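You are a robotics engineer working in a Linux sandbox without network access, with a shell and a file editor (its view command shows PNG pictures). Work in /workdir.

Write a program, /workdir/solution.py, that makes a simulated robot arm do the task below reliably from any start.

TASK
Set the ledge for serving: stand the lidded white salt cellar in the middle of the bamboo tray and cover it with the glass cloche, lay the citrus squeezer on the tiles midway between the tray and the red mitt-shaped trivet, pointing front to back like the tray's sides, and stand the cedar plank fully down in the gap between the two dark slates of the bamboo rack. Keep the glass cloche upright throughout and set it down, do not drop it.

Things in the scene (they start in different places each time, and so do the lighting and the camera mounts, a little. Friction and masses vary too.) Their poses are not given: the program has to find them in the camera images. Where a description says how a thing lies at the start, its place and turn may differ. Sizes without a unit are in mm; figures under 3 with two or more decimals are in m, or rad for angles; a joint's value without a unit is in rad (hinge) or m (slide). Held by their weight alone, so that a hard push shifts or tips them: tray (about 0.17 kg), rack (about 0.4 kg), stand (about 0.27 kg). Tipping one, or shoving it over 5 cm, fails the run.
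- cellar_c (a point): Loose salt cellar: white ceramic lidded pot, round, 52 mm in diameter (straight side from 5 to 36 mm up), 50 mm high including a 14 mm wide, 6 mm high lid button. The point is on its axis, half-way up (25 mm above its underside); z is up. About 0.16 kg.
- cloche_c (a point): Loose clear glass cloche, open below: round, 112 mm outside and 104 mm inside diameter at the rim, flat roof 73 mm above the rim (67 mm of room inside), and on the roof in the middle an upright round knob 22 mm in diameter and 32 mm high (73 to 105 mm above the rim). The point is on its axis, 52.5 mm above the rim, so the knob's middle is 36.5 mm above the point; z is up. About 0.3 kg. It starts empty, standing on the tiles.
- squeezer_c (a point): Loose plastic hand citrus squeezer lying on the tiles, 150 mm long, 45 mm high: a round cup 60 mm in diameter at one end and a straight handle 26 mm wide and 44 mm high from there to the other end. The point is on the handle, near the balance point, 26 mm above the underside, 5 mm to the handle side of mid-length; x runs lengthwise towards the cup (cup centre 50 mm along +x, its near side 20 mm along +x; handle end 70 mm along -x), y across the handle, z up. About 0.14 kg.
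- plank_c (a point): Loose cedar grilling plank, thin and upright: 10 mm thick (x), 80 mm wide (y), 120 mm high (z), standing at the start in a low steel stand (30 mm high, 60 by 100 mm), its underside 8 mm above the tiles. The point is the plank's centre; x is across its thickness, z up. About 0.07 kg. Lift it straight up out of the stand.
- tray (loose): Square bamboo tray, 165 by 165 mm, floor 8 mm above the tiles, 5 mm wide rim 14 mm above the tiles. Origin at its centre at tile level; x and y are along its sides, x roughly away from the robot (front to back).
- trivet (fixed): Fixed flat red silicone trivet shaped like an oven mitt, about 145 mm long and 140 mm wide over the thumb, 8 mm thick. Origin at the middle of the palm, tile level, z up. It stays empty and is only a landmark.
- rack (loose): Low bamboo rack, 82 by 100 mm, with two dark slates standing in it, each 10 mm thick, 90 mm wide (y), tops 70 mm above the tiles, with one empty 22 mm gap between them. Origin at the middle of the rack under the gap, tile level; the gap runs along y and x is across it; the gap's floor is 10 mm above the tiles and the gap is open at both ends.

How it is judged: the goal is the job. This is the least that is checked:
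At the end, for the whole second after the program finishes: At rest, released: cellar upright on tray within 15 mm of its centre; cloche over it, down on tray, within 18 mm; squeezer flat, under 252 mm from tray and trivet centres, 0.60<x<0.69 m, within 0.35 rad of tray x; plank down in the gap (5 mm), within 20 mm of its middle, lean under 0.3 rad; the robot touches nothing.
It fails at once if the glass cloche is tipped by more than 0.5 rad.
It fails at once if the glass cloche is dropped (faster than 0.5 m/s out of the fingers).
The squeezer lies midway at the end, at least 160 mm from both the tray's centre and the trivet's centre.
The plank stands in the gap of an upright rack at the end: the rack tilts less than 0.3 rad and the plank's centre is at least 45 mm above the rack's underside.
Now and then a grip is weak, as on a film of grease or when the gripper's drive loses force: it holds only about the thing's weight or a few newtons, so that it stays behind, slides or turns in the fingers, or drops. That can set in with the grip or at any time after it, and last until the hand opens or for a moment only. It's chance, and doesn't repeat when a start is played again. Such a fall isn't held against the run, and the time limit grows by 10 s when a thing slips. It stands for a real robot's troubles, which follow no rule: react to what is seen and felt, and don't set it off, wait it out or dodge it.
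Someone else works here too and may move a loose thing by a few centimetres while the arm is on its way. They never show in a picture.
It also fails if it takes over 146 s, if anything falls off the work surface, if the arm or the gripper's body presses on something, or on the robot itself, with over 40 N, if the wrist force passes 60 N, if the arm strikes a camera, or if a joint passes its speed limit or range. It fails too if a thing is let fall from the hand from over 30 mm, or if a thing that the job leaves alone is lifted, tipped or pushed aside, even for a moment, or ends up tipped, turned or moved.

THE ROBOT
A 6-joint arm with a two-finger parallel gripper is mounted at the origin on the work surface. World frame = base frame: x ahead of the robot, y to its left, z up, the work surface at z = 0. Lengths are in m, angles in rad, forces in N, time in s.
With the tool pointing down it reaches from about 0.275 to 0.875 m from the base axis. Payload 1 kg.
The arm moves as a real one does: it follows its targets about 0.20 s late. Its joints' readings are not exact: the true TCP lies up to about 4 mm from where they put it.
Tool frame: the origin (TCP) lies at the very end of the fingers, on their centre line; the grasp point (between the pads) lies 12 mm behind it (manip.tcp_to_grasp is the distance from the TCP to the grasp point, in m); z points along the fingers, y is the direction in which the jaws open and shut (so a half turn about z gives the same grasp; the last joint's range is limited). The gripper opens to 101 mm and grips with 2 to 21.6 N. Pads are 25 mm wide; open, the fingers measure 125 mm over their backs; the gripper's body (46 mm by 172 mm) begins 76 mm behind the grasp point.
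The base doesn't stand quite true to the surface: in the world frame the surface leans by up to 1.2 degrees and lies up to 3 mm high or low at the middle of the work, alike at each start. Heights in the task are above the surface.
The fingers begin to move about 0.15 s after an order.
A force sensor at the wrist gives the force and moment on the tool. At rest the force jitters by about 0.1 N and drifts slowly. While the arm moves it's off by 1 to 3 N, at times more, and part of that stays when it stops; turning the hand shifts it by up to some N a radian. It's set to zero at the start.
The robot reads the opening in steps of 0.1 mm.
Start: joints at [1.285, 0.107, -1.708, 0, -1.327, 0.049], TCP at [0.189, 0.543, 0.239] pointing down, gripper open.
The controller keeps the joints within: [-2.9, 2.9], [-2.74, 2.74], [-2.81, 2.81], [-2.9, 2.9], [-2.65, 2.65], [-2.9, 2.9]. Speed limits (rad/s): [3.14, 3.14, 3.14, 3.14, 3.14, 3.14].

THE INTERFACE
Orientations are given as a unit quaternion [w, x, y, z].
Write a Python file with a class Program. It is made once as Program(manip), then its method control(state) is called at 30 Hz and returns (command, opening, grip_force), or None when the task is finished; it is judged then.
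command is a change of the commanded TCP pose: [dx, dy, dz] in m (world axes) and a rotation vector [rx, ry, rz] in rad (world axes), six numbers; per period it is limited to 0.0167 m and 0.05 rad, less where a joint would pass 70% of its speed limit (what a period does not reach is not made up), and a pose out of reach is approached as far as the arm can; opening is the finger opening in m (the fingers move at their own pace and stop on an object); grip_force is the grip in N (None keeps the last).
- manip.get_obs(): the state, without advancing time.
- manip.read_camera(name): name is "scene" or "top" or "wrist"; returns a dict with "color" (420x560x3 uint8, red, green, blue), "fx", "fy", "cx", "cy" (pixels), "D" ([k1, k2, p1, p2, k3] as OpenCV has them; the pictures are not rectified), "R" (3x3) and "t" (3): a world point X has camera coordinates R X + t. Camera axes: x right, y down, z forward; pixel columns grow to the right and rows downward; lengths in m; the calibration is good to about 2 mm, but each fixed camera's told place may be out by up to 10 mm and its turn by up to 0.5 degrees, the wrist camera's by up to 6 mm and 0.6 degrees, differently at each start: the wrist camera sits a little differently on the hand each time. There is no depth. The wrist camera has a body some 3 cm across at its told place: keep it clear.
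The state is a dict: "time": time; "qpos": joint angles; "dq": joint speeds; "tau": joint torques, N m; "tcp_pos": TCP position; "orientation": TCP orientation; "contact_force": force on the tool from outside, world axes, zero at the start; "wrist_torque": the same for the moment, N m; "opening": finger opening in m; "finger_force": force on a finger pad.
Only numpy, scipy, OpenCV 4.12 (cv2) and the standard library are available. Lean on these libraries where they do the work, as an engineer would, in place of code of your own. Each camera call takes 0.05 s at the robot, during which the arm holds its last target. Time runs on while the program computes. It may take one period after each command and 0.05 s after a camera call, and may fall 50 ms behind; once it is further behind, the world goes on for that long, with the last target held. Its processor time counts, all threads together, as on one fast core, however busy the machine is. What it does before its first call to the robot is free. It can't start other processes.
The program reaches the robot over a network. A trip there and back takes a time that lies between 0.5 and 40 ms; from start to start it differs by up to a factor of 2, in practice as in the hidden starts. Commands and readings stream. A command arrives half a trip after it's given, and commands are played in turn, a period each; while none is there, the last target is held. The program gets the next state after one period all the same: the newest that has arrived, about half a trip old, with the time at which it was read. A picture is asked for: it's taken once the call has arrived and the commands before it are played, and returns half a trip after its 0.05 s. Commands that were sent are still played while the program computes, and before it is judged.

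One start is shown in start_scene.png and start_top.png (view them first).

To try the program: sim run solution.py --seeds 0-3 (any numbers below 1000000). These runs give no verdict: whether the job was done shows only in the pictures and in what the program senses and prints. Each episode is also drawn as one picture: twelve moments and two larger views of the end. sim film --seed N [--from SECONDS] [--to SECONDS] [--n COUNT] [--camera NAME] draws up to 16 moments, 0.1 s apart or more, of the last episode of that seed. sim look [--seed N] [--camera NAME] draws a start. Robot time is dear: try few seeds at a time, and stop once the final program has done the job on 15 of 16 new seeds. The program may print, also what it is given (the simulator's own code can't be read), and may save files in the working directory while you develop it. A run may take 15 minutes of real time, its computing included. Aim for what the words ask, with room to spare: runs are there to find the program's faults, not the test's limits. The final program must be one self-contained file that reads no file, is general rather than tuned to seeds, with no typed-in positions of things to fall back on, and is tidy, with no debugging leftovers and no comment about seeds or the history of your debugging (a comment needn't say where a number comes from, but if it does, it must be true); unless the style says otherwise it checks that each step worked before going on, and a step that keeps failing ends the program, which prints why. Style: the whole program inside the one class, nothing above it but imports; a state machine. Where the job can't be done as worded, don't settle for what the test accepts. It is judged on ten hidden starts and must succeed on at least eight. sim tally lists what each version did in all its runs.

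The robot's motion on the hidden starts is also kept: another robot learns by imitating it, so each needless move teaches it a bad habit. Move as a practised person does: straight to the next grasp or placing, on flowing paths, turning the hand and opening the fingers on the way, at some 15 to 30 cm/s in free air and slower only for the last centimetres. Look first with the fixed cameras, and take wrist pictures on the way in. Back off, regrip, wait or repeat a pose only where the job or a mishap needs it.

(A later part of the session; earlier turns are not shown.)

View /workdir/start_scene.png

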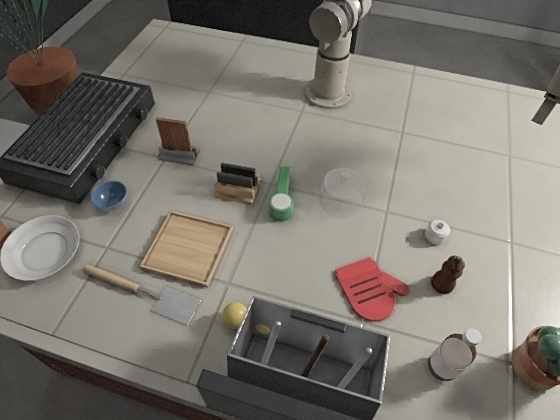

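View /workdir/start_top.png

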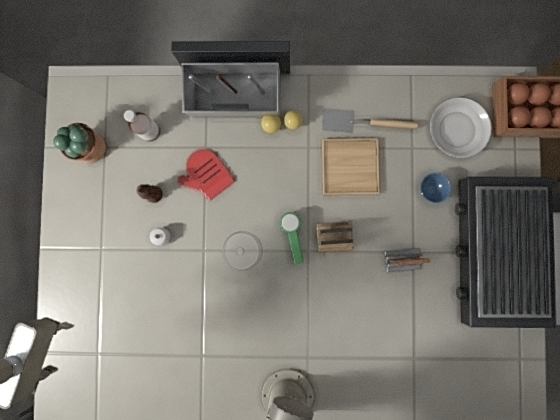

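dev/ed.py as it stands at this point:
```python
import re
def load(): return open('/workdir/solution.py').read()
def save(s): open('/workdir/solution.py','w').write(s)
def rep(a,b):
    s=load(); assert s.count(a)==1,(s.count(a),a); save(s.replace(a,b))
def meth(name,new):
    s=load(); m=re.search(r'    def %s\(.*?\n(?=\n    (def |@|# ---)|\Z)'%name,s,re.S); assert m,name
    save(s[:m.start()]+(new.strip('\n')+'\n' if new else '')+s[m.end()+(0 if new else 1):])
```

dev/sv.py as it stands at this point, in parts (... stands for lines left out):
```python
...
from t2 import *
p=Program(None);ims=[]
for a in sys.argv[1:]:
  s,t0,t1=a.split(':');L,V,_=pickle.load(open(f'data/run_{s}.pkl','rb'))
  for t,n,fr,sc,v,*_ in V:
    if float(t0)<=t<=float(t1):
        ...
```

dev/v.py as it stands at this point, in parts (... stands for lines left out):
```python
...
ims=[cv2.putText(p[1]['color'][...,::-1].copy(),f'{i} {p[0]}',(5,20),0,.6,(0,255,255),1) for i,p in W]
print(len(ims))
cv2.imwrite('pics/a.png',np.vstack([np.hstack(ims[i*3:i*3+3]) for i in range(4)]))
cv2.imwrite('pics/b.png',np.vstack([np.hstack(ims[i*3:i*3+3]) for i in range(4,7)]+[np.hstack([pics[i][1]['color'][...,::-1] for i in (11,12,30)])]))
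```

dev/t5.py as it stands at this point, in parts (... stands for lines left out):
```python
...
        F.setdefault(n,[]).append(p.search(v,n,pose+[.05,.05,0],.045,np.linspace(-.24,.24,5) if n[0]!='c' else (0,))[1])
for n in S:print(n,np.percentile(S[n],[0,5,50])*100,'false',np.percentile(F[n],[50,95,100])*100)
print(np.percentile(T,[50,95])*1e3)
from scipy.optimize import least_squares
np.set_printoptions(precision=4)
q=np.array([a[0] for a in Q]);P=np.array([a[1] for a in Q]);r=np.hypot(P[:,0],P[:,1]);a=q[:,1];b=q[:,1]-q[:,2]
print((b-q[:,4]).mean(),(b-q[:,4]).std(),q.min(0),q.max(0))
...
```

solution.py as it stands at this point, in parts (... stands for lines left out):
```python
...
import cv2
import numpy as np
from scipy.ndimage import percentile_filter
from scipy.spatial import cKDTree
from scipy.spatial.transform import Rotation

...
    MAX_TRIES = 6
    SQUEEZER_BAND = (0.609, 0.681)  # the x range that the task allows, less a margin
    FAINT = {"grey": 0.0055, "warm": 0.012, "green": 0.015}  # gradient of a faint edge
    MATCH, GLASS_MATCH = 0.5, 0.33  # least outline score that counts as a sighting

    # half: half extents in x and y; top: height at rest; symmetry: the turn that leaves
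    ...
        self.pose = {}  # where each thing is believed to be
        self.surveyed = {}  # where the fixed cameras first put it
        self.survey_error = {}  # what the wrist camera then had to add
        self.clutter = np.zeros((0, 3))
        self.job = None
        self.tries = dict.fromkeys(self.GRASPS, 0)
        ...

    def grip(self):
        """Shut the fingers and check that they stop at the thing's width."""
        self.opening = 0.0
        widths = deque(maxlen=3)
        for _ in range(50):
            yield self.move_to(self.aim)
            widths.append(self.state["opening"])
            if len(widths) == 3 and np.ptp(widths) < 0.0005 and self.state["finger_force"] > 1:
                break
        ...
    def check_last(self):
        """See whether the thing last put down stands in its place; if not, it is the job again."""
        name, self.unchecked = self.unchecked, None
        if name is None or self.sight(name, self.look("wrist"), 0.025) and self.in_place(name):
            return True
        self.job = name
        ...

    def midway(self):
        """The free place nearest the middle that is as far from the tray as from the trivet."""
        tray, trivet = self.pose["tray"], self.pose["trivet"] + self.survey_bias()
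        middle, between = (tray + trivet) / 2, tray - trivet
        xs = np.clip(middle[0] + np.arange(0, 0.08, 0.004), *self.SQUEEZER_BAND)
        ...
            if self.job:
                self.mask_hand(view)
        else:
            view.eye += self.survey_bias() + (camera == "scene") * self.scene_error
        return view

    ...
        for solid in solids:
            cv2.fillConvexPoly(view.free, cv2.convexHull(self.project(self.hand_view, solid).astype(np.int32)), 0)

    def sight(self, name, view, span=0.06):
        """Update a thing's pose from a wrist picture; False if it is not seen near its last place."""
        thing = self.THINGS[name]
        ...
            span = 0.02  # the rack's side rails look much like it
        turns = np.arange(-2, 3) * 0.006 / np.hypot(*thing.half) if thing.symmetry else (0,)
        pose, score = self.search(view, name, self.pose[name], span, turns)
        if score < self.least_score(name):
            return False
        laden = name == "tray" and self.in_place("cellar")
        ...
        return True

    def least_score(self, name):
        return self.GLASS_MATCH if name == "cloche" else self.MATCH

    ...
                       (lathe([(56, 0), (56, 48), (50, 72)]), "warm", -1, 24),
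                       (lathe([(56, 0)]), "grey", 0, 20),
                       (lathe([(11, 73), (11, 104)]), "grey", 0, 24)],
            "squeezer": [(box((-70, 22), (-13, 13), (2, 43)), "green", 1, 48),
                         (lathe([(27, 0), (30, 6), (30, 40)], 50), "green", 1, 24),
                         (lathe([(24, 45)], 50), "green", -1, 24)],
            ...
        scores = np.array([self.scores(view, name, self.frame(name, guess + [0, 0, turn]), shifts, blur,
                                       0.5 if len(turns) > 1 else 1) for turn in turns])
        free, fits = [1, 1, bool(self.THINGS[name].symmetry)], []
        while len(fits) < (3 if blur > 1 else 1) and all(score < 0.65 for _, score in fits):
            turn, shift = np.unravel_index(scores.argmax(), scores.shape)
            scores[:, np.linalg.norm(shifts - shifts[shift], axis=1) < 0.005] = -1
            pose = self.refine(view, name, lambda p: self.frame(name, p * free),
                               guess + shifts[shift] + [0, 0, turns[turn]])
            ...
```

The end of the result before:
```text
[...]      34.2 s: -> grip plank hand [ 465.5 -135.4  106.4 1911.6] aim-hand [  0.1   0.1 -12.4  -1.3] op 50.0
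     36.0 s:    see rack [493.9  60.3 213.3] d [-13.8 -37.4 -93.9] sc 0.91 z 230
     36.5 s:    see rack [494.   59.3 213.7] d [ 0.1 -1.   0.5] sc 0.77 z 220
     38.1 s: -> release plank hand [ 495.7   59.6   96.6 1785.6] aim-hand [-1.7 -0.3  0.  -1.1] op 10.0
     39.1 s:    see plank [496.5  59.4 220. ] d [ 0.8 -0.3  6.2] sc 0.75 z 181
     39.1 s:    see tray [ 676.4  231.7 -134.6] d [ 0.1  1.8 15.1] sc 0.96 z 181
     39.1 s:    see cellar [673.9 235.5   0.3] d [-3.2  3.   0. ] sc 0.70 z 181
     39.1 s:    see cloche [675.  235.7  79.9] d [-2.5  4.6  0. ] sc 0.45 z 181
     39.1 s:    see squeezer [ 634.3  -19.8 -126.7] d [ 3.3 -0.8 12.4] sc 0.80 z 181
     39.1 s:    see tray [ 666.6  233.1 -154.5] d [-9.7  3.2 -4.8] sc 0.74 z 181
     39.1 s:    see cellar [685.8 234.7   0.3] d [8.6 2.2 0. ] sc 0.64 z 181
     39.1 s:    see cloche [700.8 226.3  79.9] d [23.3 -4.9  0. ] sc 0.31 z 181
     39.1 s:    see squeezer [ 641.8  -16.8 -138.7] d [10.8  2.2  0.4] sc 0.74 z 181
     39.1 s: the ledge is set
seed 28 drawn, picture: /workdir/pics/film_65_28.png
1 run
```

```bash
cd /workdir; cat > dev/t6.py <<'E'
import pickle,sys;sys.path.insert(0,'.')
from solution import *
np.set_printoptions(precision=1,suppress=True,linewidth=200);A=[];B=[]
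for s in [*range(2,8),*range(11,19),23,28]:
    L,V,sh=pickle.load(open(f'data/run_{s}.pkl','rb'));d={n:c for n,c,_ in sh[:3]}
    p=Program(SimpleNamespace(read_camera=lambda n:d[n]));p.machine=iter([]);p.control(L[0][0]);p.survey()
    W=[]
    for t,n,fr,sc,v,pose,g in V:
        if v['focal']>440:
            W.append(SimpleNamespace(**v))
            if sc>.5 and np.hypot(*(pose-p.surveyed[n])[:2])<.025 and n!='plank':p.survey_error[n]=pose-p.surveyed[n];p.pose[n]=pose
    b=p.survey_bias();print(s,b[:2]*1e3,*[f'{n[:3]}@{p.surveyed[n][1]:.2f}{(e-b)[:2]*1e3}' for n,e in p.survey_error.items()])
    for c,z,O in((p.pose['trivet']+b,.008,A),(p.pose['tray'],.014,B)):
        g=np.mgrid[.1:-.1:301j,.1:-.1:301j,z:1].squeeze().transpose(1,2,0)@p.about_z(c[2]).T+[c[0],c[1],0]
        def vis(v):
            u=p.project(v,g[20:-20:10,20:-20:10]).astype('f4');return cv2.remap(v.free.astype('f4'),u,None,0).mean()
        v=max(W,key=vis);im=cv2.remap(v.image,p.project(v,g).astype('f4'),None,1)[...,::-1].copy()
        if vis(v)<.8:continue
        cv2.drawMarker(im,(150,150),(255,255,0));cv2.circle(im,(150,150),75,(255,255,0)) if O is A else cv2.rectangle(im,(26,26),(274,274),(255,255,0));O.append(cv2.putText(im,str(s),(5,20),0,.7,(0,255,255)))
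ims=(A+[A[0]*0]*10)[:10]+B[-10:];cv2.imwrite('pics/b.png',np.vstack([np.hstack(ims[i:i+5]) for i in range(0,20,5)]))
E
python3 dev/t6.py; python3 dev/sv.py 23:48:52 28:25:26.3
```

View /workdir/pics/b.png

View /workdir/pics/a.png

```text
2 [-10.7  -3.5] cel@0.37[ 15.4 -12.1] tra@0.22[2.1 0. ] clo@0.20[ 0.  -2.5] squ@-0.21[-1.7  1.8] rac@-0.34[-2.3  0.4]
3 [-2.9  5.9] tra@-0.22[-1.2  6.1] clo@-0.35[1.7 3. ] squ@0.38[-0.5 -3.9] rac@0.16[ 0.5 -3. ]
4 [ 4.  -2.6] cel@-0.02[ 0.  -1.1] tra@0.21[4.2 5.6] clo@-0.21[1. 0.] squ@0.36[-2.9  0.5] rac@0.20[-0.8 -0.3]
5 [-1.6 -2.3] cel@-0.12[ 0.  -0.2] tra@-0.18[5.9 4.5] clo@0.35[-0.5 -0.5] squ@0.17[-1.3  0.2] rac@-0.37[2.8 0. ]
6 [-0.9  3.7] cel@0.21[ 3.9 -1.7] tra@0.25[ 0.  -0.4] clo@-0.40[-0.3  3.1] squ@-0.21[-2.5  3.2] rac@-0.04[3.3 0. ]
7 [-1.   1.4] cel@-0.32[-1.4  1. ] tra@-0.22[0.  2.5] clo@0.01[-3.7 -0.1] squ@0.17[0. 0.] rac@0.30[ 4.3 -2.4]
11 [ 8.7 -0.2] cel@0.40[ -3.7 -14.8] tra@0.17[4.4 0. ] clo@0.19[ 0.  -1.5] rac@-0.02[1.9 0.7] squ@-0.20[-1.9  1.7]
12 [-3.8 -7.5] cel@0.05[ 0.  -0.6] tra@-0.18[5.  4.1] clo@0.23[-0.2  0. ] squ@-0.36[1.8 0.1] rac@0.38[-0.7 -1.2]
13 [-9.3 -5.2] tra@-0.24[1.1 1.2] clo@0.19[ 0.9 -3.9] squ@-0.42[-1.2  1.6] rac@-0.12[-0.9 -1.2]
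14 [ 0.2 -7.9] cel@-0.16[-1.1  0. ] tra@-0.15[1.4 2.4] clo@-0.02[ 0.  -1.8] squ@-0.33[-1.4  3.5] rac@0.14[ 2.9 -1.8]
15 [-1.1 -6.1] cel@0.19[ 0.6 -1.8] tra@0.21[2.2 0. ] clo@0.42[-0.2 -1.2] squ@-0.32[-3.5  5.7] rac@-0.19[0.  3.4]
16 [4.8 6.4] cel@0.41[17.3 -4.8] tra@-0.18[1.5 4.3] clo@0.18[-3.  -0.9] squ@0.02[-1.2  0. ] rac@-0.33[0.  2.8]
17 [  8.4 -10.5] cel@-0.37[0.4 1.3] tra@0.23[0.  1.9] clo@-0.15[-0.  0.] squ@0.18[-0.4 -1.1] rac@0.38[ 3.  -1.2]
18 [-5.7 -5.6] tra@-0.22[5.3 2.7] clo@-0.36[-3.7  0.9] squ@0.23[ 0.1 -0.9] rac@-0.20[-0.1 -1.3]
23 [-1.6  7.4] cel@0.34[21.9  0. ] tra@0.17[0.  0.6] clo@-0.16[-3.4 -0.4] squ@-0.33[-0.5  0.1] rac@0.04[ 0.6 -0.4]
28 [  3.3 -11.1] cel@-0.39[-4.1  4.2] tra@0.24[-0.2 -0.3] clo@0.42[ 4.7 -1.5] squ@0.24[0. 0.] rac@0.07[0.3 3.2]
```

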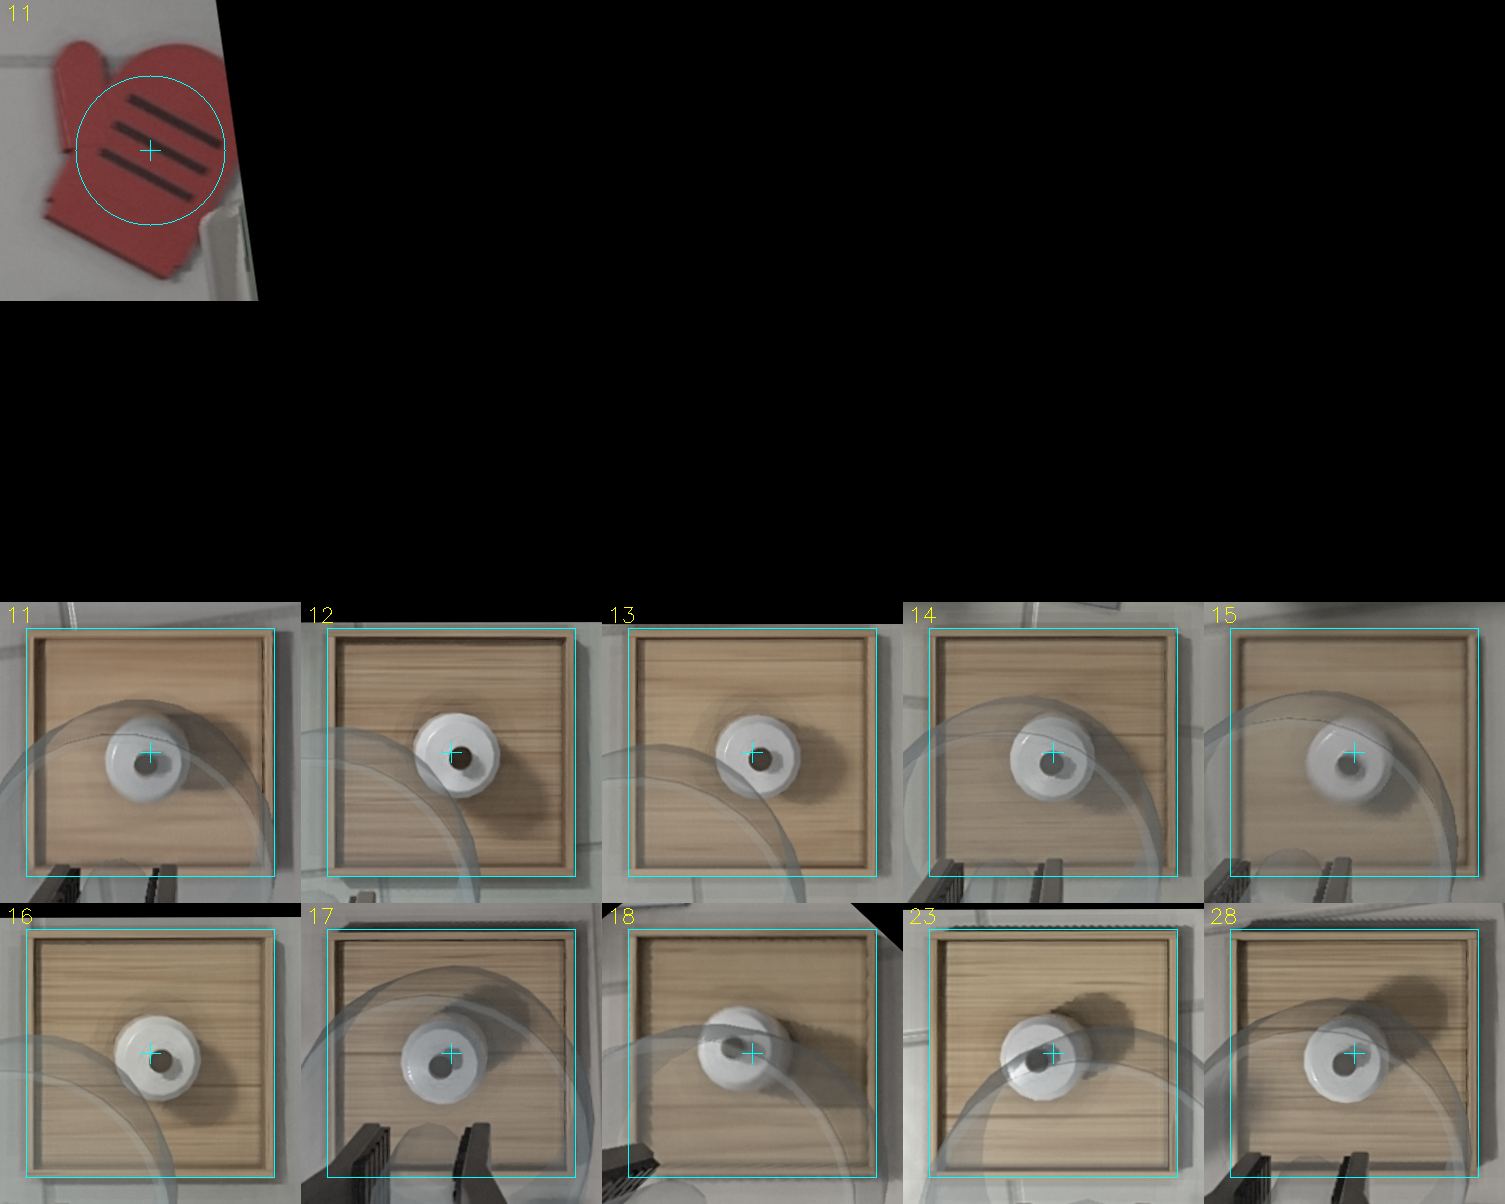

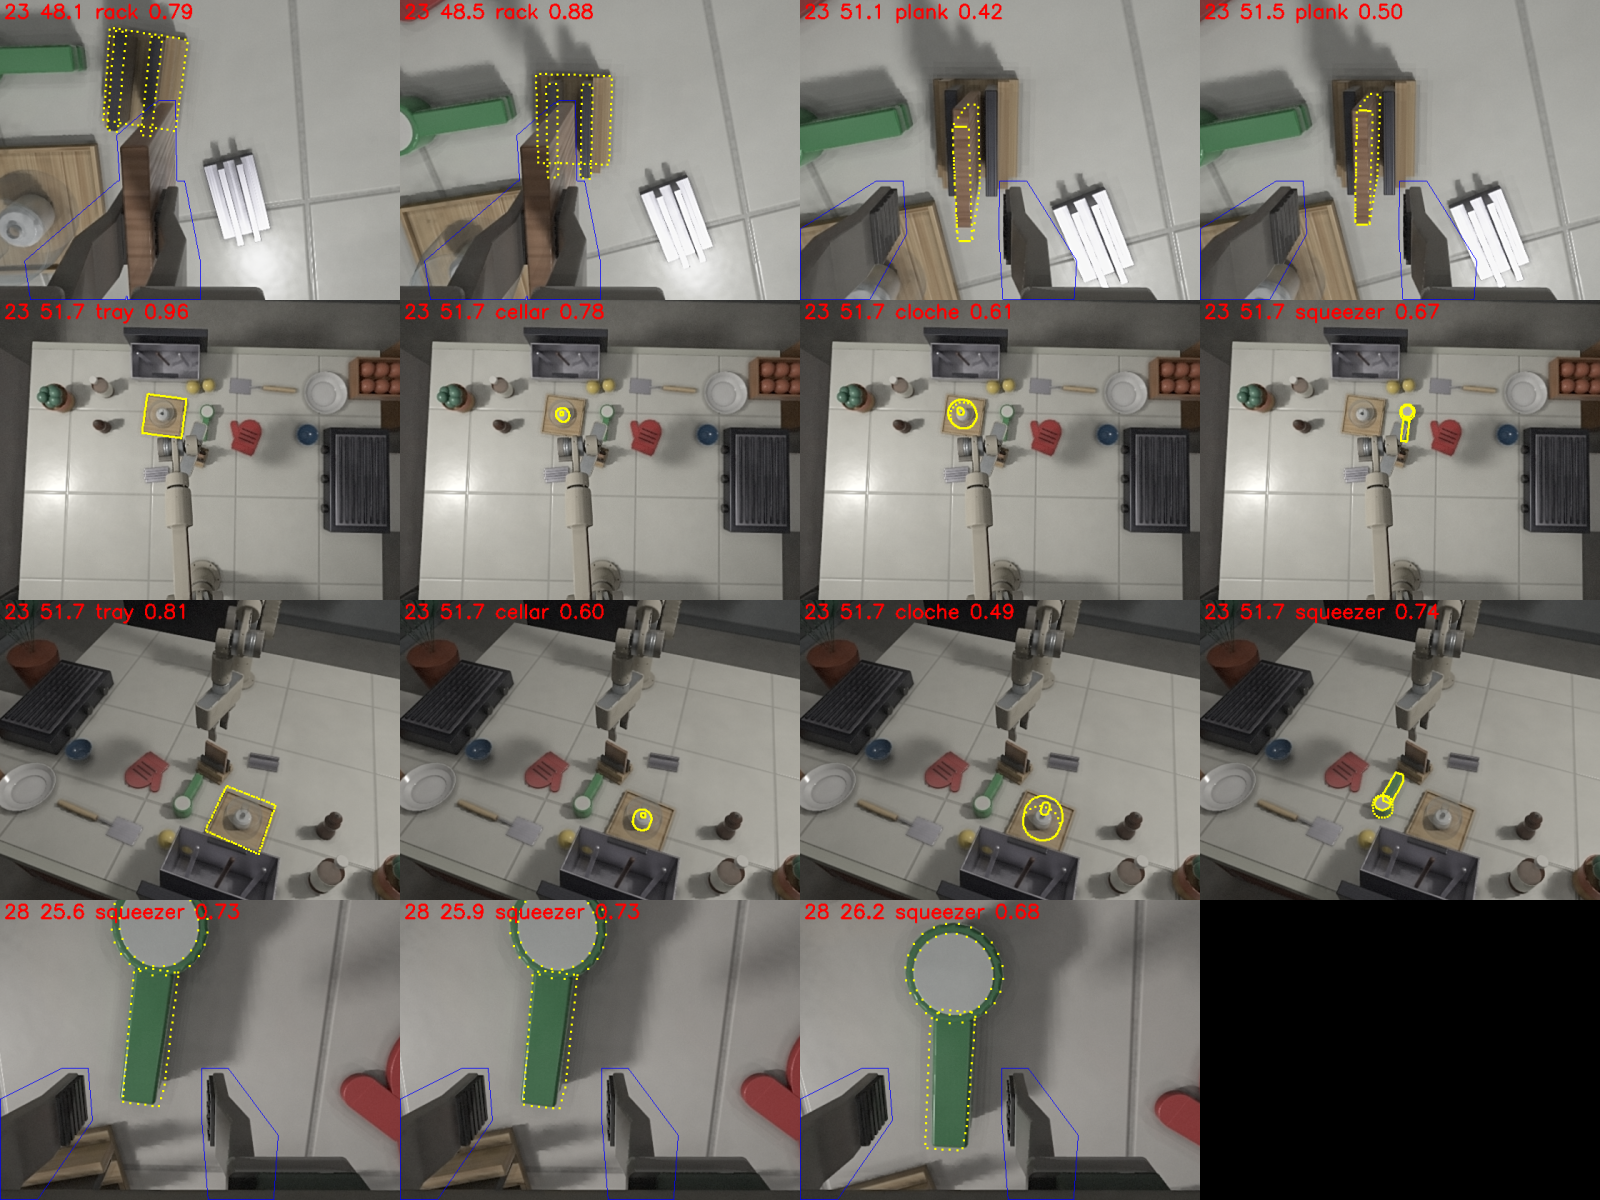

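```bash
cd /workdir; cat > /tmp/e.py <<'E'
import sys;sys.path.insert(0,'dev')
from ed import *
meth('survey_bias','''
    def survey_bias(self, name):
        """What to add to the top camera's reading near a thing, going by the wrist camera's sightings."""
        x, y, _ = self.surveyed.get(name, np.zeros(3))
        error = self.survey_fit @ [1, x + 1j * y]
        return np.array([error.real, error.imag, 0])

    def fit_survey(self):
        """Fit a shift and a small turn and stretch to the sightings; a moved thing is an outlier."""
        places = np.array([self.surveyed[name] for name in self.survey_error]) @ [1, 1j, 0]
        errors = np.array(list(self.survey_error.values()))

        def misfit(values):
            shift, stretch = values.view(complex)
            return np.r_[(shift + stretch * places - errors @ [1, 1j, 0]).view(float), 0.12 * values[2:]]

        start = np.r_[np.median(errors[:, :2], axis=0), 0, 0]
        self.survey_fit = least_squares(misfit, start, loss="cauchy", f_scale=0.003).x.view(complex)
''')
rep('from scipy.spatial import c','from scipy.optimize import least_squares\nfrom scipy.spatial import c')
rep('self.pose["trivet"] + self.survey_bias()','self.pose["trivet"] + self.survey_bias("trivet")')
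rep('view.eye += self.survey_bias()','view.eye += self.survey_bias("tray")')
rep('''        self.clutter = np.zeros''','''        self.survey_fit = np.zeros(2, complex)  # that error as shift + stretch * (x + iy)
        self.clutter = np.zeros''')
rep('''        self.opening = 0.0
        widths = deque(maxlen=3)
''','''        self.opening = 0.0
        if self.job == "squeezer":
            self.fit_survey()
        widths = deque(maxlen=3)
''')
rep('box((-70, 22), (-13, 13), (2, 43))','box((-70, 22), (-11.5, 11.5), (2, 43))')
rep('''        while len(fits) < (3 if blur > 1 else 1) and all(score < 0.65 for _, score in fits):
            turn, shift = np.unravel_index(scores.argmax(), scores.shape)
''','''        scores += 0.08 * (np.linalg.norm(shifts, axis=1) < 0.003)  # in doubt, try the guess first
        while len(fits) < (3 if blur > 1 else 1) and all(score < 0.75 for _, score in fits):
            turn, shift = np.unravel_index(scores.argmax(), scores.shape)
''')
rep('''    def sight(self, name, view, span=0.06):''','''    def sight(self, name, view, span=0.06, least_score=None):''')
rep('if score < self.least_score(name):','if score < (least_score or self.least_score(name)):')
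rep('self.look("wrist"), 0.025) and','self.look("wrist"), 0.025, self.FAINT_MATCH) and')
s=load().replace('GLASS_MATCH','FAINT_MATCH');save(s)
rep('''    MATCH, FAINT_MATCH = 0.5, 0.33  # least outline score that counts as a sighting
''','''    MATCH = 0.5  # least outline score that counts as a sighting
    FAINT_MATCH = 0.33  # the same for glass, and for a thing that has just been felt to stand there
''')
E
python3 /tmp/e.py; cat > dev/t6.py <<'E'
import pickle,sys,time;sys.path.insert(0,'.')
from solution import *
np.set_printoptions(precision=1,suppress=True,linewidth=200);A=[]
for s in [*range(2,8),*range(11,19),23,28]:
    L,V,sh=pickle.load(open(f'data/run_{s}.pkl','rb'));d={n:c for n,c,_ in sh[:3]}
    p=Program(SimpleNamespace(read_camera=lambda n:d[n]));p.machine=iter([]);p.control(L[0][0]);p.survey();top=p.look('top')
    for t,n,fr,sc,v,pose,g in V:
        if v['focal']>440 and sc>.5 and np.hypot(*(pose-p.surveyed[n])[:2])<.025 and n!='plank':p.survey_error[n]=pose-p.surveyed[n];p.pose[n]=pose
        if n=='plank':last=v,g
    v=SimpleNamespace(**last[0],gradients={});v.free=v.free.astype('f4');q,c=p.search(v,'plank',p.pose['rack'],.02,np.arange(-2,3)*.148)
    r=p.survey_error.pop('rack');t=time.time();p.fit_survey();t=time.time()-t
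    print(s,np.array(p.survey_fit[1]*1e3),'rack held out',(r-p.survey_bias('rack'))[:2]*1e3,'half %.1f'%(np.hypot(*(p.midway()-p.pose['tray'])[:2])*1e3),'%.3f'%t,'plank',(q-p.pose['rack'])*1e3,round(c,2))
    g=np.mgrid[.1:-.1:301j,.1:-.1:301j,.008:1].squeeze().transpose(1,2,0)+p.pose['trivet']
    im=cv2.remap(top.image,p.project(top,g).astype('f4'),None,2)[...,::-1].copy();cv2.drawMarker(im,(150,150),(255,255,0));cv2.circle(im,(150,150),72,(255,255,0));A.append(im)
cv2.imwrite('pics/b.png',np.vstack([np.hstack(A[i:i+5]) for i in (6,11)]))
E
OPENBLAS_NUM_THREADS=1 python3 dev/t6.py; awk 'length>115' solution.py; sed -n 1,470p solution.py
```

View /workdir/pics/b.png

```text
2 (-5.882746022729721-7.075344970253824j) rack held out [-0.4 -1.8] half 190.4 0.006 plank [  -2.3    0.  -296. ] 0.0
3 (-11.268107484357152+2.732763401163548j) rack held out [ 1.  -1.8] half 210.6 0.002 plank [  -2.3    0.  -296. ] 0.0
4 (5.138416510172357+6.820059022121732j) rack held out [ 0.2 -1.8] half 208.8 0.003 plank [  -2.3    0.  -296. ] 0.0
5 (-0.9625887494181036+10.79403774688796j) rack held out [-3.1 -0.5] half 211.5 0.004 plank [  -2.3    0.  -296. ] 0.0
6 (-6.4060712850664965-4.710268981920937j) rack held out [ 3.1 -1.1] half 233.2 0.003 plank [  -2.3    0.  -296. ] 0.0
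7 (-2.421068761524501+1.0472944424714072j) rack held out [ 5.5 -2. ] half 246.1 0.004 plank [  -2.3    0.  -296. ] 0.0
11 (-10.748843050915426+1.9152645294827324j) rack held out [ 3.  -0.2] half 211.5 0.003 plank [2.5 0.3 1.1] 0.69
12 (-1.1571177042740297+5.5915466448919995j) rack held out [ 0.5 -1.2] half 196.8 0.003 plank [ 0.6 -0.2  2.9] 0.71
13 (-6.798587691736785-0.7292940890446513j) rack held out [-1.3 -0.6] half 242.8 0.002 plank [-0.4 -7.2 10.5] 0.54
14 (-1.3638066161138238-2.5346817870079072j) rack held out [ 2.5 -2.8] half 204.6 0.002 plank [ 2.4  1.2 12.8] 0.65
15 (-7.3182195518504445-5.770527300353312j) rack held out [ 1.8 -0.2] half 210.7 0.003 plank [1.9 1.2 6.7] 0.82
16 (-8.738562083658687+12.763793346813381j) rack held out [-4.3 -0.2] half 187.5 0.003 plank [1.6 1.8 7.9] 0.68
17 (-0.7841723751030539+1.3327359992001189j) rack held out [ 3.2 -1.4] half 209.2 0.002 plank [1.6 0.3 4.8] 0.81
18 (-1.5865063829525556+7.71485180901747j) rack held out [-3.9 -1.7] half 205.9 0.004 plank [ 0.7  0.9 10.2] 0.67
23 (0.7198130054404569-1.9278915179668747j) rack held out [ 1.2 -0.4] half 179.3 0.002 plank [  0.3   0.8 -46.8] 0.5
28 (-6.46262100051258-8.360063842144417j) rack held out [0.7 2.3] half 251.7 0.002 plank [2.5 0.1 6.3] 0.74
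            pose, score = self.search(self.look("scene"), landmark, self.pose[landmark], 0.1, np.linspace(-0.4, 0.4, 9))
        paths = [self.arch(end, entry, obstacles, bow) for bow in ((0, -0.15, 0.15, -0.3, 0.3) if self.held_width else (0,))]
            fit = contrast * across / np.sqrt(energy + 1) if contrast else (2 * across ** 2 - energy) / (energy + 1)
                edge = (np.maximum(edge * contrast, 0) if contrast else abs(edge)) * np.exp(-(steps / reach) ** 2 / 2)
from collections import deque
from types import SimpleNamespace

import cv2
import numpy as np
from scipy.ndimage import percentile_filter
from scipy.optimize import least_squares
from scipy.spatial import cKDTree
from scipy.spatial.transform import Rotation


class Program:
    """Sets the ledge for serving.

    A state machine; each state is a method that yields one command per period
    and returns the next state:

        survey -> choose -> reach -> grip -> carry -> release -> choose ... -> inspect

    A step that goes wrong leads to recover, which looks again and returns to choose.

    Everything is worked out in the surface frame (z = 0 on the tiles). A thing's
    pose is (x, y, yaw) and the hand's is (x, y, z, yaw), fingers pointing down.
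    """

    PERIOD = 1 / 30
    START_TCP = (0.189, 0.543, 0.2385)
    SURFACE = (0.0018, 0.0182, -0.005)  # tiles at z = a x + b y + c, measured by touch
    FULL_OPENING = 0.101
    GRIP_FORCE, LOOSE_GRIP = 21.0, 3.0
    CRUISE, APPROACH, LANDING, CREEP = 0.28, 0.11, 0.045, 0.015  # m/s
    ACCELERATION = 0.7
    METRIC = np.array([1, 1, 1, 0.2])  # a radian of yaw counts as 0.2 m of path
    UP = np.array([0, 0, 1, 0])
    MARGIN = 0.02  # kept above whatever the hand passes over
    MAX_TRIES = 6
    SQUEEZER_BAND = (0.609, 0.681)  # the x range that the task allows, less a margin
    FAINT = {"grey": 0.0055, "warm": 0.012, "green": 0.015}  # gradient of a faint edge
    MATCH = 0.5  # least outline score that counts as a sighting
    FAINT_MATCH = 0.33  # the same for glass, and for a thing that has just been felt to stand there

    # half: half extents in x and y; top: height at rest; symmetry: the turn that leaves
    # it looking the same (0 if round); colour: the channel in which it stands out.
    THINGS = {
        "trivet": SimpleNamespace(half=(0.075, 0.075), top=0.008, symmetry=0, colour="warm"),
        "tray": SimpleNamespace(half=(0.083, 0.083), top=0.014, symmetry=np.pi / 2, colour="warm"),
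        "squeezer": SimpleNamespace(half=(0.08, 0.03), top=0.045, symmetry=2 * np.pi, colour="green"),
        "rack": SimpleNamespace(half=(0.041, 0.05), top=0.07, symmetry=np.pi, colour="warm"),
        "plank": SimpleNamespace(half=(0.006, 0.04), top=0.129, symmetry=np.pi, colour="warm"),
        "stand": SimpleNamespace(half=(0.03, 0.05), top=0.03, symmetry=np.pi, colour=None),
        "cellar": SimpleNamespace(half=(0.026, 0.026), top=0.05, symmetry=0, colour=None),
        "cloche": SimpleNamespace(half=(0.056, 0.056), top=0.105, symmetry=0, colour=None),
    }
    # width: between the pads; opening: on the way in; height: of the thing itself;
    # hold: fingertips above its underside.
    GRASPS = {
        "cellar": SimpleNamespace(width=0.052, opening=0.085, height=0.05, hold=0.009),
        "cloche": SimpleNamespace(width=0.022, opening=0.06, height=0.105, hold=0.079),
        "squeezer": SimpleNamespace(width=0.026, opening=0.06, height=0.045, hold=0.016),
        "plank": SimpleNamespace(width=0.01, opening=0.05, height=0.12, hold=0.085),
    }
    # The landmark watched on the way to a thing's place, and the height it must clear there.
    DESTINATIONS = {"cellar": ("tray", 0.014), "cloche": ("tray", 0.058),
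                    "squeezer": (None, 0.0), "plank": ("rack", 0.07)}

    def __init__(self, manip):
        cv2.setNumThreads(1)
        self.manip = manip
        self.level = Rotation.from_rotvec([self.SURFACE[1], -self.SURFACE[0], 0])
        self.origin = np.array([0, 0, self.SURFACE[2]])
        self.shapes = self.build_shapes()
        self.lens_maps = {}
        self.mount_error = np.zeros(3)  # of the wrist camera, tool frame
        self.scene_error = np.zeros(3)  # of the scene camera against the top camera
        grid = np.mgrid[0.2:0.88:0.004, -0.7:0.7:0.004, 0:1].T.reshape(-1, 3)
        self.reachable = grid[abs(np.hypot(grid[:, 0], grid[:, 1]) - 0.56) < 0.28]

        self.pose = {}  # where each thing is believed to be
        self.surveyed = {}  # where the fixed cameras first put it
        self.survey_error = {}  # what the wrist camera then had to add
        self.survey_fit = np.zeros(2, complex)  # that error as shift + stretch * (x + iy)
        self.clutter = np.zeros((0, 3))
        self.job = None
        self.tries = dict.fromkeys(self.GRASPS, 0)
        self.held_width = self.held_turn = None
        self.unchecked = None  # a thing that was put down and has not been looked at since

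        self.hand = self.aim = None  # measured and commanded pose
        self.opening, self.grip_force = self.FULL_OPENING, self.GRIP_FORCE
        self.weak_periods = 0
        self.lift_forces = deque(maxlen=20)
        self.machine = self.run()

    def control(self, state):
        self.state = state
        self.tool = self.level.inv() * Rotation.from_quat(state["orientation"], scalar_first=True)
        ahead = self.tool.apply([1, 0, 0])
        self.hand = np.r_[self.to_surface(state["tcp_pos"]), np.arctan2(ahead[1], ahead[0])]
        if self.aim is None:
            self.aim = np.r_[self.to_surface(self.START_TCP), self.hand[3]]
        self.hand[3] = self.aim[3] + self.wrap(self.hand[3] - self.aim[3], 2 * np.pi)
        self.lift_forces.append(state["contact_force"][2])
        weak = self.held_width and state["finger_force"] < 0.75 * self.grip_force
        self.weak_periods = self.weak_periods + 1 if weak else 0
        command = next(self.machine, None)
        return None if command is None else (command, self.opening, self.grip_force)

    def run(self):
        state = self.survey
        while state is not None:
            outcome = state()
            state = outcome if outcome is None or callable(outcome) else (yield from outcome)

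    # ---------------------------------------------------------------- states

    def survey(self):
        """Find everything with the fixed cameras and calibrate the wrist camera."""
        self.calibrate_wrist()
        views = [self.look("top"), self.look("scene")]
        for name in self.THINGS:
            if name == "trivet":
                pose = self.find_trivet(views[0])
            elif name == "stand":
                pose = self.pose["plank"]
            else:
                pose = self.find(name, views, self.away_from(self.tops(self.pose), self.reachable, 0.02), 0.25)
            if pose is None:
                return self.give_up(f"the {name} is nowhere to be seen")
            self.pose[name] = self.surveyed[name] = pose
            if name == "tray":
                self.scene_error = (pose - self.search(views[1], name, pose, 0.04)[0]) * [1, 1, 0]
                views[1].eye += self.scene_error
        self.clutter = self.find_clutter(views)
        return self.choose

    def choose(self):
        """Take up the first part of the job that is not done."""
        todo = [name for name in self.GRASPS if not self.in_place(name)]
        if not todo:
            return self.inspect
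        self.job = todo[0]
        if self.job == "cellar" and min(self.apart("cloche", n) for n in ("cellar", "tray")) < 0.08:
            self.job = "cloche"
        if self.job == "squeezer" and "plank" in todo:
            grasp = self.grasp_pose(0.0)
            if self.least_heights(grasp, self.tops(["plank"]), 0.015)[0] > grasp[2]:
                self.job = "plank"
        return self.reach if self.may_try() else None

    def reach(self):
        """Bring the open fingers round the thing, following it with the wrist camera."""
        name, grasp = self.job, self.GRASPS[self.job]
        yaw = self.grasp_yaw()
        entry = self.floor(name, self.pose[name]) + grasp.height + self.MARGIN
        outcome = yield from self.travel(lambda: self.grasp_pose(yaw), entry, name, grasp.opening)
        if outcome == "touched" and self.hand[2] < self.grasp_pose(yaw)[2] + 0.016:
            yield self.move_to(self.aim + [0, 0, 0.002, 0])
        elif outcome == "misplaced":
            return self.mishap(f"the {self.job} is not where it was put")
        elif outcome != "arrived":
            return self.mishap(f"could not reach the {name} ({outcome})")
        return self.grip

    def grip(self):
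        """Shut the fingers and check that they stop at the thing's width."""
        self.opening = 0.0
        if self.job == "squeezer":
            self.fit_survey()
        widths = deque(maxlen=3)
        for _ in range(50):
            yield self.move_to(self.aim)
            widths.append(self.state["opening"])
            if len(widths) == 3 and np.ptp(widths) < 0.0005 and self.state["finger_force"] > 1:
                break
        if abs(widths[-1] - self.GRASPS[self.job].width) > 0.005:
            return self.mishap(f"the fingers missed the {self.job}")
        self.held_width, self.held_turn = widths[-1], self.pose[self.job][2] - self.hand[3]
        return self.carry

    def carry(self):
        """Take the thing to its place and lower it until it is felt to stand."""
        name, grasp = self.job, self.GRASPS[self.job]
        yaw = self.best_yaw(self.place_pose, self.aim[3])
        landmark, rim = self.DESTINATIONS[name]
        if name == "cloche" and not self.in_place("cellar"):
            landmark = None
        outcome = yield from self.travel(lambda: self.place_pose(yaw), rim + grasp.height + 0.005, landmark)
        if outcome == "weak":
            return self.regrip
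        height = self.place_pose(yaw)[2]
        if outcome == "arrived":
            outcome = yield from self.lower(height)
        if outcome == "touched" and name == "squeezer" and self.hand[2] > height + 0.012:
            self.grip_force = self.LOOSE_GRIP  # it has turned in the fingers: let the tiles level it
            yield from self.wait(0.2)
            outcome = yield from self.lower(height + 0.005, 12.0, 0)
            self.grip_force = self.GRIP_FORCE
            if outcome == "nothing underneath":
                return self.release
        if outcome == "slipped":
            return self.dropped
        if outcome == "touched" and self.hand[2] < height + grasp.height - grasp.hold:
            return self.release
        self.say(f"could not set the {name} down ({outcome})")
        if outcome == "unseen":
            pose, score = self.search(self.look("scene"), landmark, self.pose[landmark], 0.1, np.linspace(-0.4, 0.4, 9))
            if score > self.MATCH:
                self.pose[landmark] = pose
        return self.carry if self.may_try() else None

    def regrip(self):
        """The grip felt weak at lift-off: put the thing back, open and grip afresh."""
        self.say(f"the grip on the {self.job} is weak")
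        height = self.grasp_pose(self.aim[3])[2]
        while self.aim[2] > max(self.hand[2], height) + 0.008:
            yield self.move_to(self.aim - 0.008 * self.UP)
        if (yield from self.lower(height, 4.0, 0)) == "slipped":
            return self.dropped
        yield from self.wait(0.15)
        width, self.held_width, self.opening = self.held_width, None, self.GRASPS[self.job].opening
        yield from self.wait(1.0, lambda: self.state["opening"] > width + 0.008)
        yield from self.lower(height, 4.0, 0)
        return self.grip if self.may_try() else None

    def dropped(self):
        self.pose[self.job] = np.r_[self.hand[:2], self.hand[3] + self.held_turn]
        return self.mishap(f"the {self.job} slipped from the fingers")

    def release(self):
        """Let go. Where the thing really stands is checked as the hand leaves it."""
        name, width = self.job, self.held_width
        self.held_width = None
        self.opening = self.GRASPS[name].opening
        self.pose[name] = np.r_[self.hand[:2], self.hand[3] + self.held_turn]
        self.unchecked = name
        yield from self.wait(1.0, lambda: self.state["opening"] > width + 0.002)
        return self.choose

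    def recover(self):
        """Open the hand, rise clear and find the thing again, drawing back if the arm may hide it."""
        name = self.job
        self.held_width = self.unchecked = None
        self.opening = self.GRASPS[name].opening
        yield from self.wait(1.0, lambda: self.state["opening"] > self.opening - 0.02)
        yield from self.rise(self.THINGS[name].top + 0.06)
        yield from self.wait(0.3)
        if self.sight(name, self.look("wrist"), 0.08):
            return self.choose
        spots = self.away_from(self.obstacles(name, "tray", "trivet", "rack", "stand"), self.reachable, 0.02)
        for draw_back in (False, True):
            if draw_back:
                yield from self.rise(0.24)
                yield from self.glide(np.r_[self.aim[:2] * 0.3 / np.hypot(*self.aim[:2]), self.aim[2:]])
                yield from self.wait(0.3)
            pose = self.find(name, [self.look("top"), self.look("scene")], spots, self.least_score(name))
            if pose is not None:
                self.pose[name] = pose
                return self.choose
        return self.give_up(f"the {name} is not seen standing anywhere; it may have fallen over")

    def inspect(self):
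        """Lift the hand away and check that nothing has left its place."""
        yield from self.rise(self.THINGS[self.job].top + 0.06)
        yield from self.wait(0.1)
        if not self.check_last():
            return self.mishap(f"the {self.job} is not where it was put")
        sightings = {name: [] for name in ("cellar", "cloche", "squeezer")}
        for view in (self.look("top"), self.look("scene")):
            tray, score = self.search(view, "tray", self.pose["tray"], 0.05)
            if score > self.MATCH:
                view.eye += (self.pose["tray"] - tray) * [1, 1, 0]
                for name, fits in sightings.items():
                    fits.append(self.search(view, name, self.pose[name], 0.05))
        for name, fits in sightings.items():
            poses = [pose for pose, score in fits if score > self.MATCH]
            if poses and all(np.hypot(*(pose - self.pose[name])[:2]) > 0.012 for pose, _ in fits):
                self.say(f"the {name} has been moved")
                self.pose[name] = poses[0]
        if not all(map(self.in_place, self.GRASPS)):
            return self.choose
        self.say("the ledge is set")
        return None

    def check_last(self):
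        """See whether the thing last put down stands in its place; if not, it is the job again."""
        name, self.unchecked = self.unchecked, None
        if name is None or self.sight(name, self.look("wrist"), 0.025, self.FAINT_MATCH) and self.in_place(name):
            return True
        self.job = name
        return False

    def may_try(self):
        self.tries[self.job] += 1
        if self.tries[self.job] > self.MAX_TRIES:
            self.give_up(f"the {self.job} is not in place after {self.MAX_TRIES} tries")
        return self.tries[self.job] <= self.MAX_TRIES

    def mishap(self, reason):
        self.say(reason)
        return self.recover

    def give_up(self, reason):
        self.say(f"stopping: {reason}")

    def say(self, text):
        print(f"{self.state['time']:5.1f} s: {text}")

    # ---------------------------------------------------------------- the job

    def target(self, name):
        """The pose that a thing should end in."""
        if name == "cellar":
            return self.pose["tray"]
        if name == "cloche":
            if not self.in_place("cellar"):
                return self.surveyed["cloche"]
            return (self.pose["tray"] + self.pose["cellar"]) / 2
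        if name == "plank":
            return self.pose["rack"]
        return self.midway()

    def midway(self):
        """The free place nearest the middle that is as far from the tray as from the trivet."""
        tray, trivet = self.pose["tray"], self.pose["trivet"] + self.survey_bias("trivet")
        middle, between = (tray + trivet) / 2, tray - trivet
        xs = np.clip(middle[0] + np.arange(0, 0.08, 0.004), *self.SQUEEZER_BAND)
        places = np.c_[xs, middle[1] - (xs - middle[0]) * between[0] / between[1], np.full(len(xs), tray[2])]
        around = (self.tops(["rack", "stand"]) - places[:, None]) @ self.about_z(tray[2])
        crowded = (abs(around[..., :2]) < [0.083, 0.035]).all(axis=2).sum(axis=1)
        return places[crowded.argmin()]

    def in_place(self, name):
        target = self.target(name)
        x, y, turn = (self.pose[name] - target) @ self.about_z(target[2])
        if name == "plank":  # its top may lean well across the gap
            return abs(x) < 0.02 and abs(y) < 0.013 and abs(self.wrap(turn, np.pi)) < 0.2
        return np.hypot(x, y) < 0.01 and (name != "squeezer" or abs(self.wrap(turn, np.pi)) < 0.15)

    def survey_bias(self, name):
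        """What to add to the top camera's reading near a thing, going by the wrist camera's sightings."""
        x, y, _ = self.surveyed.get(name, np.zeros(3))
        error = self.survey_fit @ [1, x + 1j * y]
        return np.array([error.real, error.imag, 0])

    def fit_survey(self):
        """Fit a shift and a small turn and stretch to the sightings; a moved thing is an outlier."""
        places = np.array([self.surveyed[name] for name in self.survey_error]) @ [1, 1j, 0]
        errors = np.array(list(self.survey_error.values()))

        def misfit(values):
            shift, stretch = values.view(complex)
            return np.r_[(shift + stretch * places - errors @ [1, 1j, 0]).view(float), 0.12 * values[2:]]

        start = np.r_[np.median(errors[:, :2], axis=0), 0, 0]
        self.survey_fit = least_squares(misfit, start, loss="cauchy", f_scale=0.003).x.view(complex)

    def apart(self, one, other):
        return np.hypot(*(self.pose[one] - self.pose[other])[:2])

    def floor(self, name, pose):
        """Height of a thing's underside at the given pose."""
        if name == "plank":
            return 0.009
        if name in self.GRASPS and "tray" in self.pose:
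            return 0.008 * any(np.hypot(*(pose - self.pose[mat])[:2]) < 0.08 for mat in ("tray", "trivet"))
        return 0.0

    def hand_pose(self, pose, yaw):
        """The hand's pose for the job's thing at a pose, turned as little as it can be from yaw."""
        name = self.job
        if self.THINGS[name].symmetry:
            yaw += self.wrap(pose[2] + (np.pi / 2 if name == "plank" else 0) - yaw, np.pi)
        return np.r_[pose[:2], self.floor(name, pose) + self.GRASPS[name].hold, yaw]

    def grasp_pose(self, yaw):
        return self.hand_pose(self.pose[self.job], yaw)

    def place_pose(self, yaw):
        return self.hand_pose(self.target(self.job), yaw)

    def grasp_yaw(self):
        """Prefer the camera outwards or, with the plank, on the side that leads to the rack."""
        if self.job == "plank":
            way = self.pose["rack"] - self.pose["plank"]
            return self.best_yaw(self.grasp_pose, np.arctan2(way[1], way[0]))
        return self.best_yaw(self.grasp_pose, self.pose["tray"][2])

    def best_yaw(self, pose_at, preferred):
        """The yaw nearest the preferred one that suits the last joint and clears the neighbours."""
        obstacles = self.obstacles(self.job)
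        obstacles = obstacles[obstacles[:, 2] > 0.02]

        def cost(pose):
            wound = abs(pose[3] - np.arctan2(pose[1], pose[0])) > 2.6
            tight = sum(self.least_heights(pose, obstacles, gap)[0] > pose[2] for gap in (0.01, 0.025, 0.04))
            return 100 * wound + (1 if self.THINGS[self.job].symmetry else 2) * tight + abs(pose[3] - preferred)

        return min((pose_at(preferred + turn) for turn in np.linspace(-2, 2, 17)), key=cost)[3]

    def tops(self, names):
        """Points that cover the tops of the named things."""
        square = np.mgrid[-1:1:7j, -1:1:7j, 1:2].reshape(3, -1).T
        disc = square[np.hypot(square[:, 0], square[:, 1]) < 1.1]
        clouds = []
        for name in names:
            thing, (x, y, yaw) = self.THINGS[name], self.pose[name]
            points = (square if thing.symmetry else disc) * [*thing.half, thing.top]
            clouds.append(points @ self.about_z(yaw).T + [x, y, 0])
        return np.vstack(clouds)

    def obstacles(self, *but):
        return np.vstack([self.clutter, self.tops(name for name in self.THINGS if name not in but)])

    def least_heights(self, poses, obstacles, gap):
        """For each hand pose, the lowest TCP height at which hand and load clear all within a gap."""
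        # Each part is (centre x, centre y, half x, half y, underside above the TCP): the
        # fingers, the body, the camera and the load, as low as it can slide without falling.
        parts = [(0, 0, 0.013, self.GRASPS[self.job].opening / 2 + 0.012, 0),
                 (0, 0, 0.023, 0.086, 0.087),
                 (0.066, -0.023, 0.02, 0.02, 0.128)]
        if self.held_width:
            half = self.THINGS[self.job].half
            parts.append((0, 0, max(half), min(half), -self.GRASPS[self.job].height))
        poses = np.atleast_2d(poses)
        local = (obstacles[:, :2] @ [1, 1j] - (poses[:, :2] @ [1, 1j])[:, None]) * np.exp(-1j * poses[:, 3:4])
        return np.max([(((abs(local.real - x) < half_x + gap) & (abs(local.imag - y) < half_y + gap))
                        * obstacles[:, 2]).max(axis=1) - under for x, y, half_x, half_y, under in parts], axis=0)

    # ---------------------------------------------------------------- motion

    def move_to(self, aim):
        step, self.aim = aim - self.aim, aim.copy()
        return np.r_[self.level.apply(step[:3]), self.level.apply([0, 0, step[3]])]

    def wait(self, seconds, until=lambda: False):
        for _ in range(round(seconds / self.PERIOD)):
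            if until():
                break
            yield self.move_to(self.aim)

    def glide(self, end):
        """Move in a straight line, starting and stopping gently."""
        start = self.aim
        length = np.linalg.norm((end - start) * self.METRIC)
        seconds = max(2.2 * np.sqrt(length), 1.5 * length / self.CRUISE)
        for u in np.linspace(0, 1, int(seconds / self.PERIOD) + 2)[1:]:
            yield self.move_to(start + (end - start) * u * u * (3 - 2 * u))

    def rise(self, height):
        yield from self.glide(self.aim + max(height - self.aim[2], 0) * self.UP)

    def route(self, end, entry):
        """The shortest arch to a pose. A load goes round a tall thing if that keeps it much lower."""
        obstacles = self.obstacles(self.job if self.held_width else None)
        paths = [self.arch(end, entry, obstacles, bow) for bow in ((0, -0.15, 0.15, -0.3, 0.3) if self.held_width else (0,))]
        radii = [np.hypot(path[:, 0], path[:, 1]) for path in paths]
        paths = [path for path, radius in zip(paths, radii)
                 if min(0.32, radii[0].min()) <= radius.min() and radius.max() < radii[0].max() + 0.01]
        return min(paths, key=lambda path: self.milestones(path)[-1] + path[:, 2].max())

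    def arch(self, end, entry, obstacles, bow):
        """A path up, across and down with rounded corners, upright below the entry height."""
        start = self.aim
        across = (end - start) * [1, 1, 0, 1]
        span = np.linalg.norm(across * self.METRIC) + 1e-9

        def track(u):
            return start + np.outer(u, across) + np.outer(4 * bow * u * (1 - u), [-across[1], across[0], 0, 0])

        stations = np.linspace(0, 1, int(span / 0.025) + 2)
```

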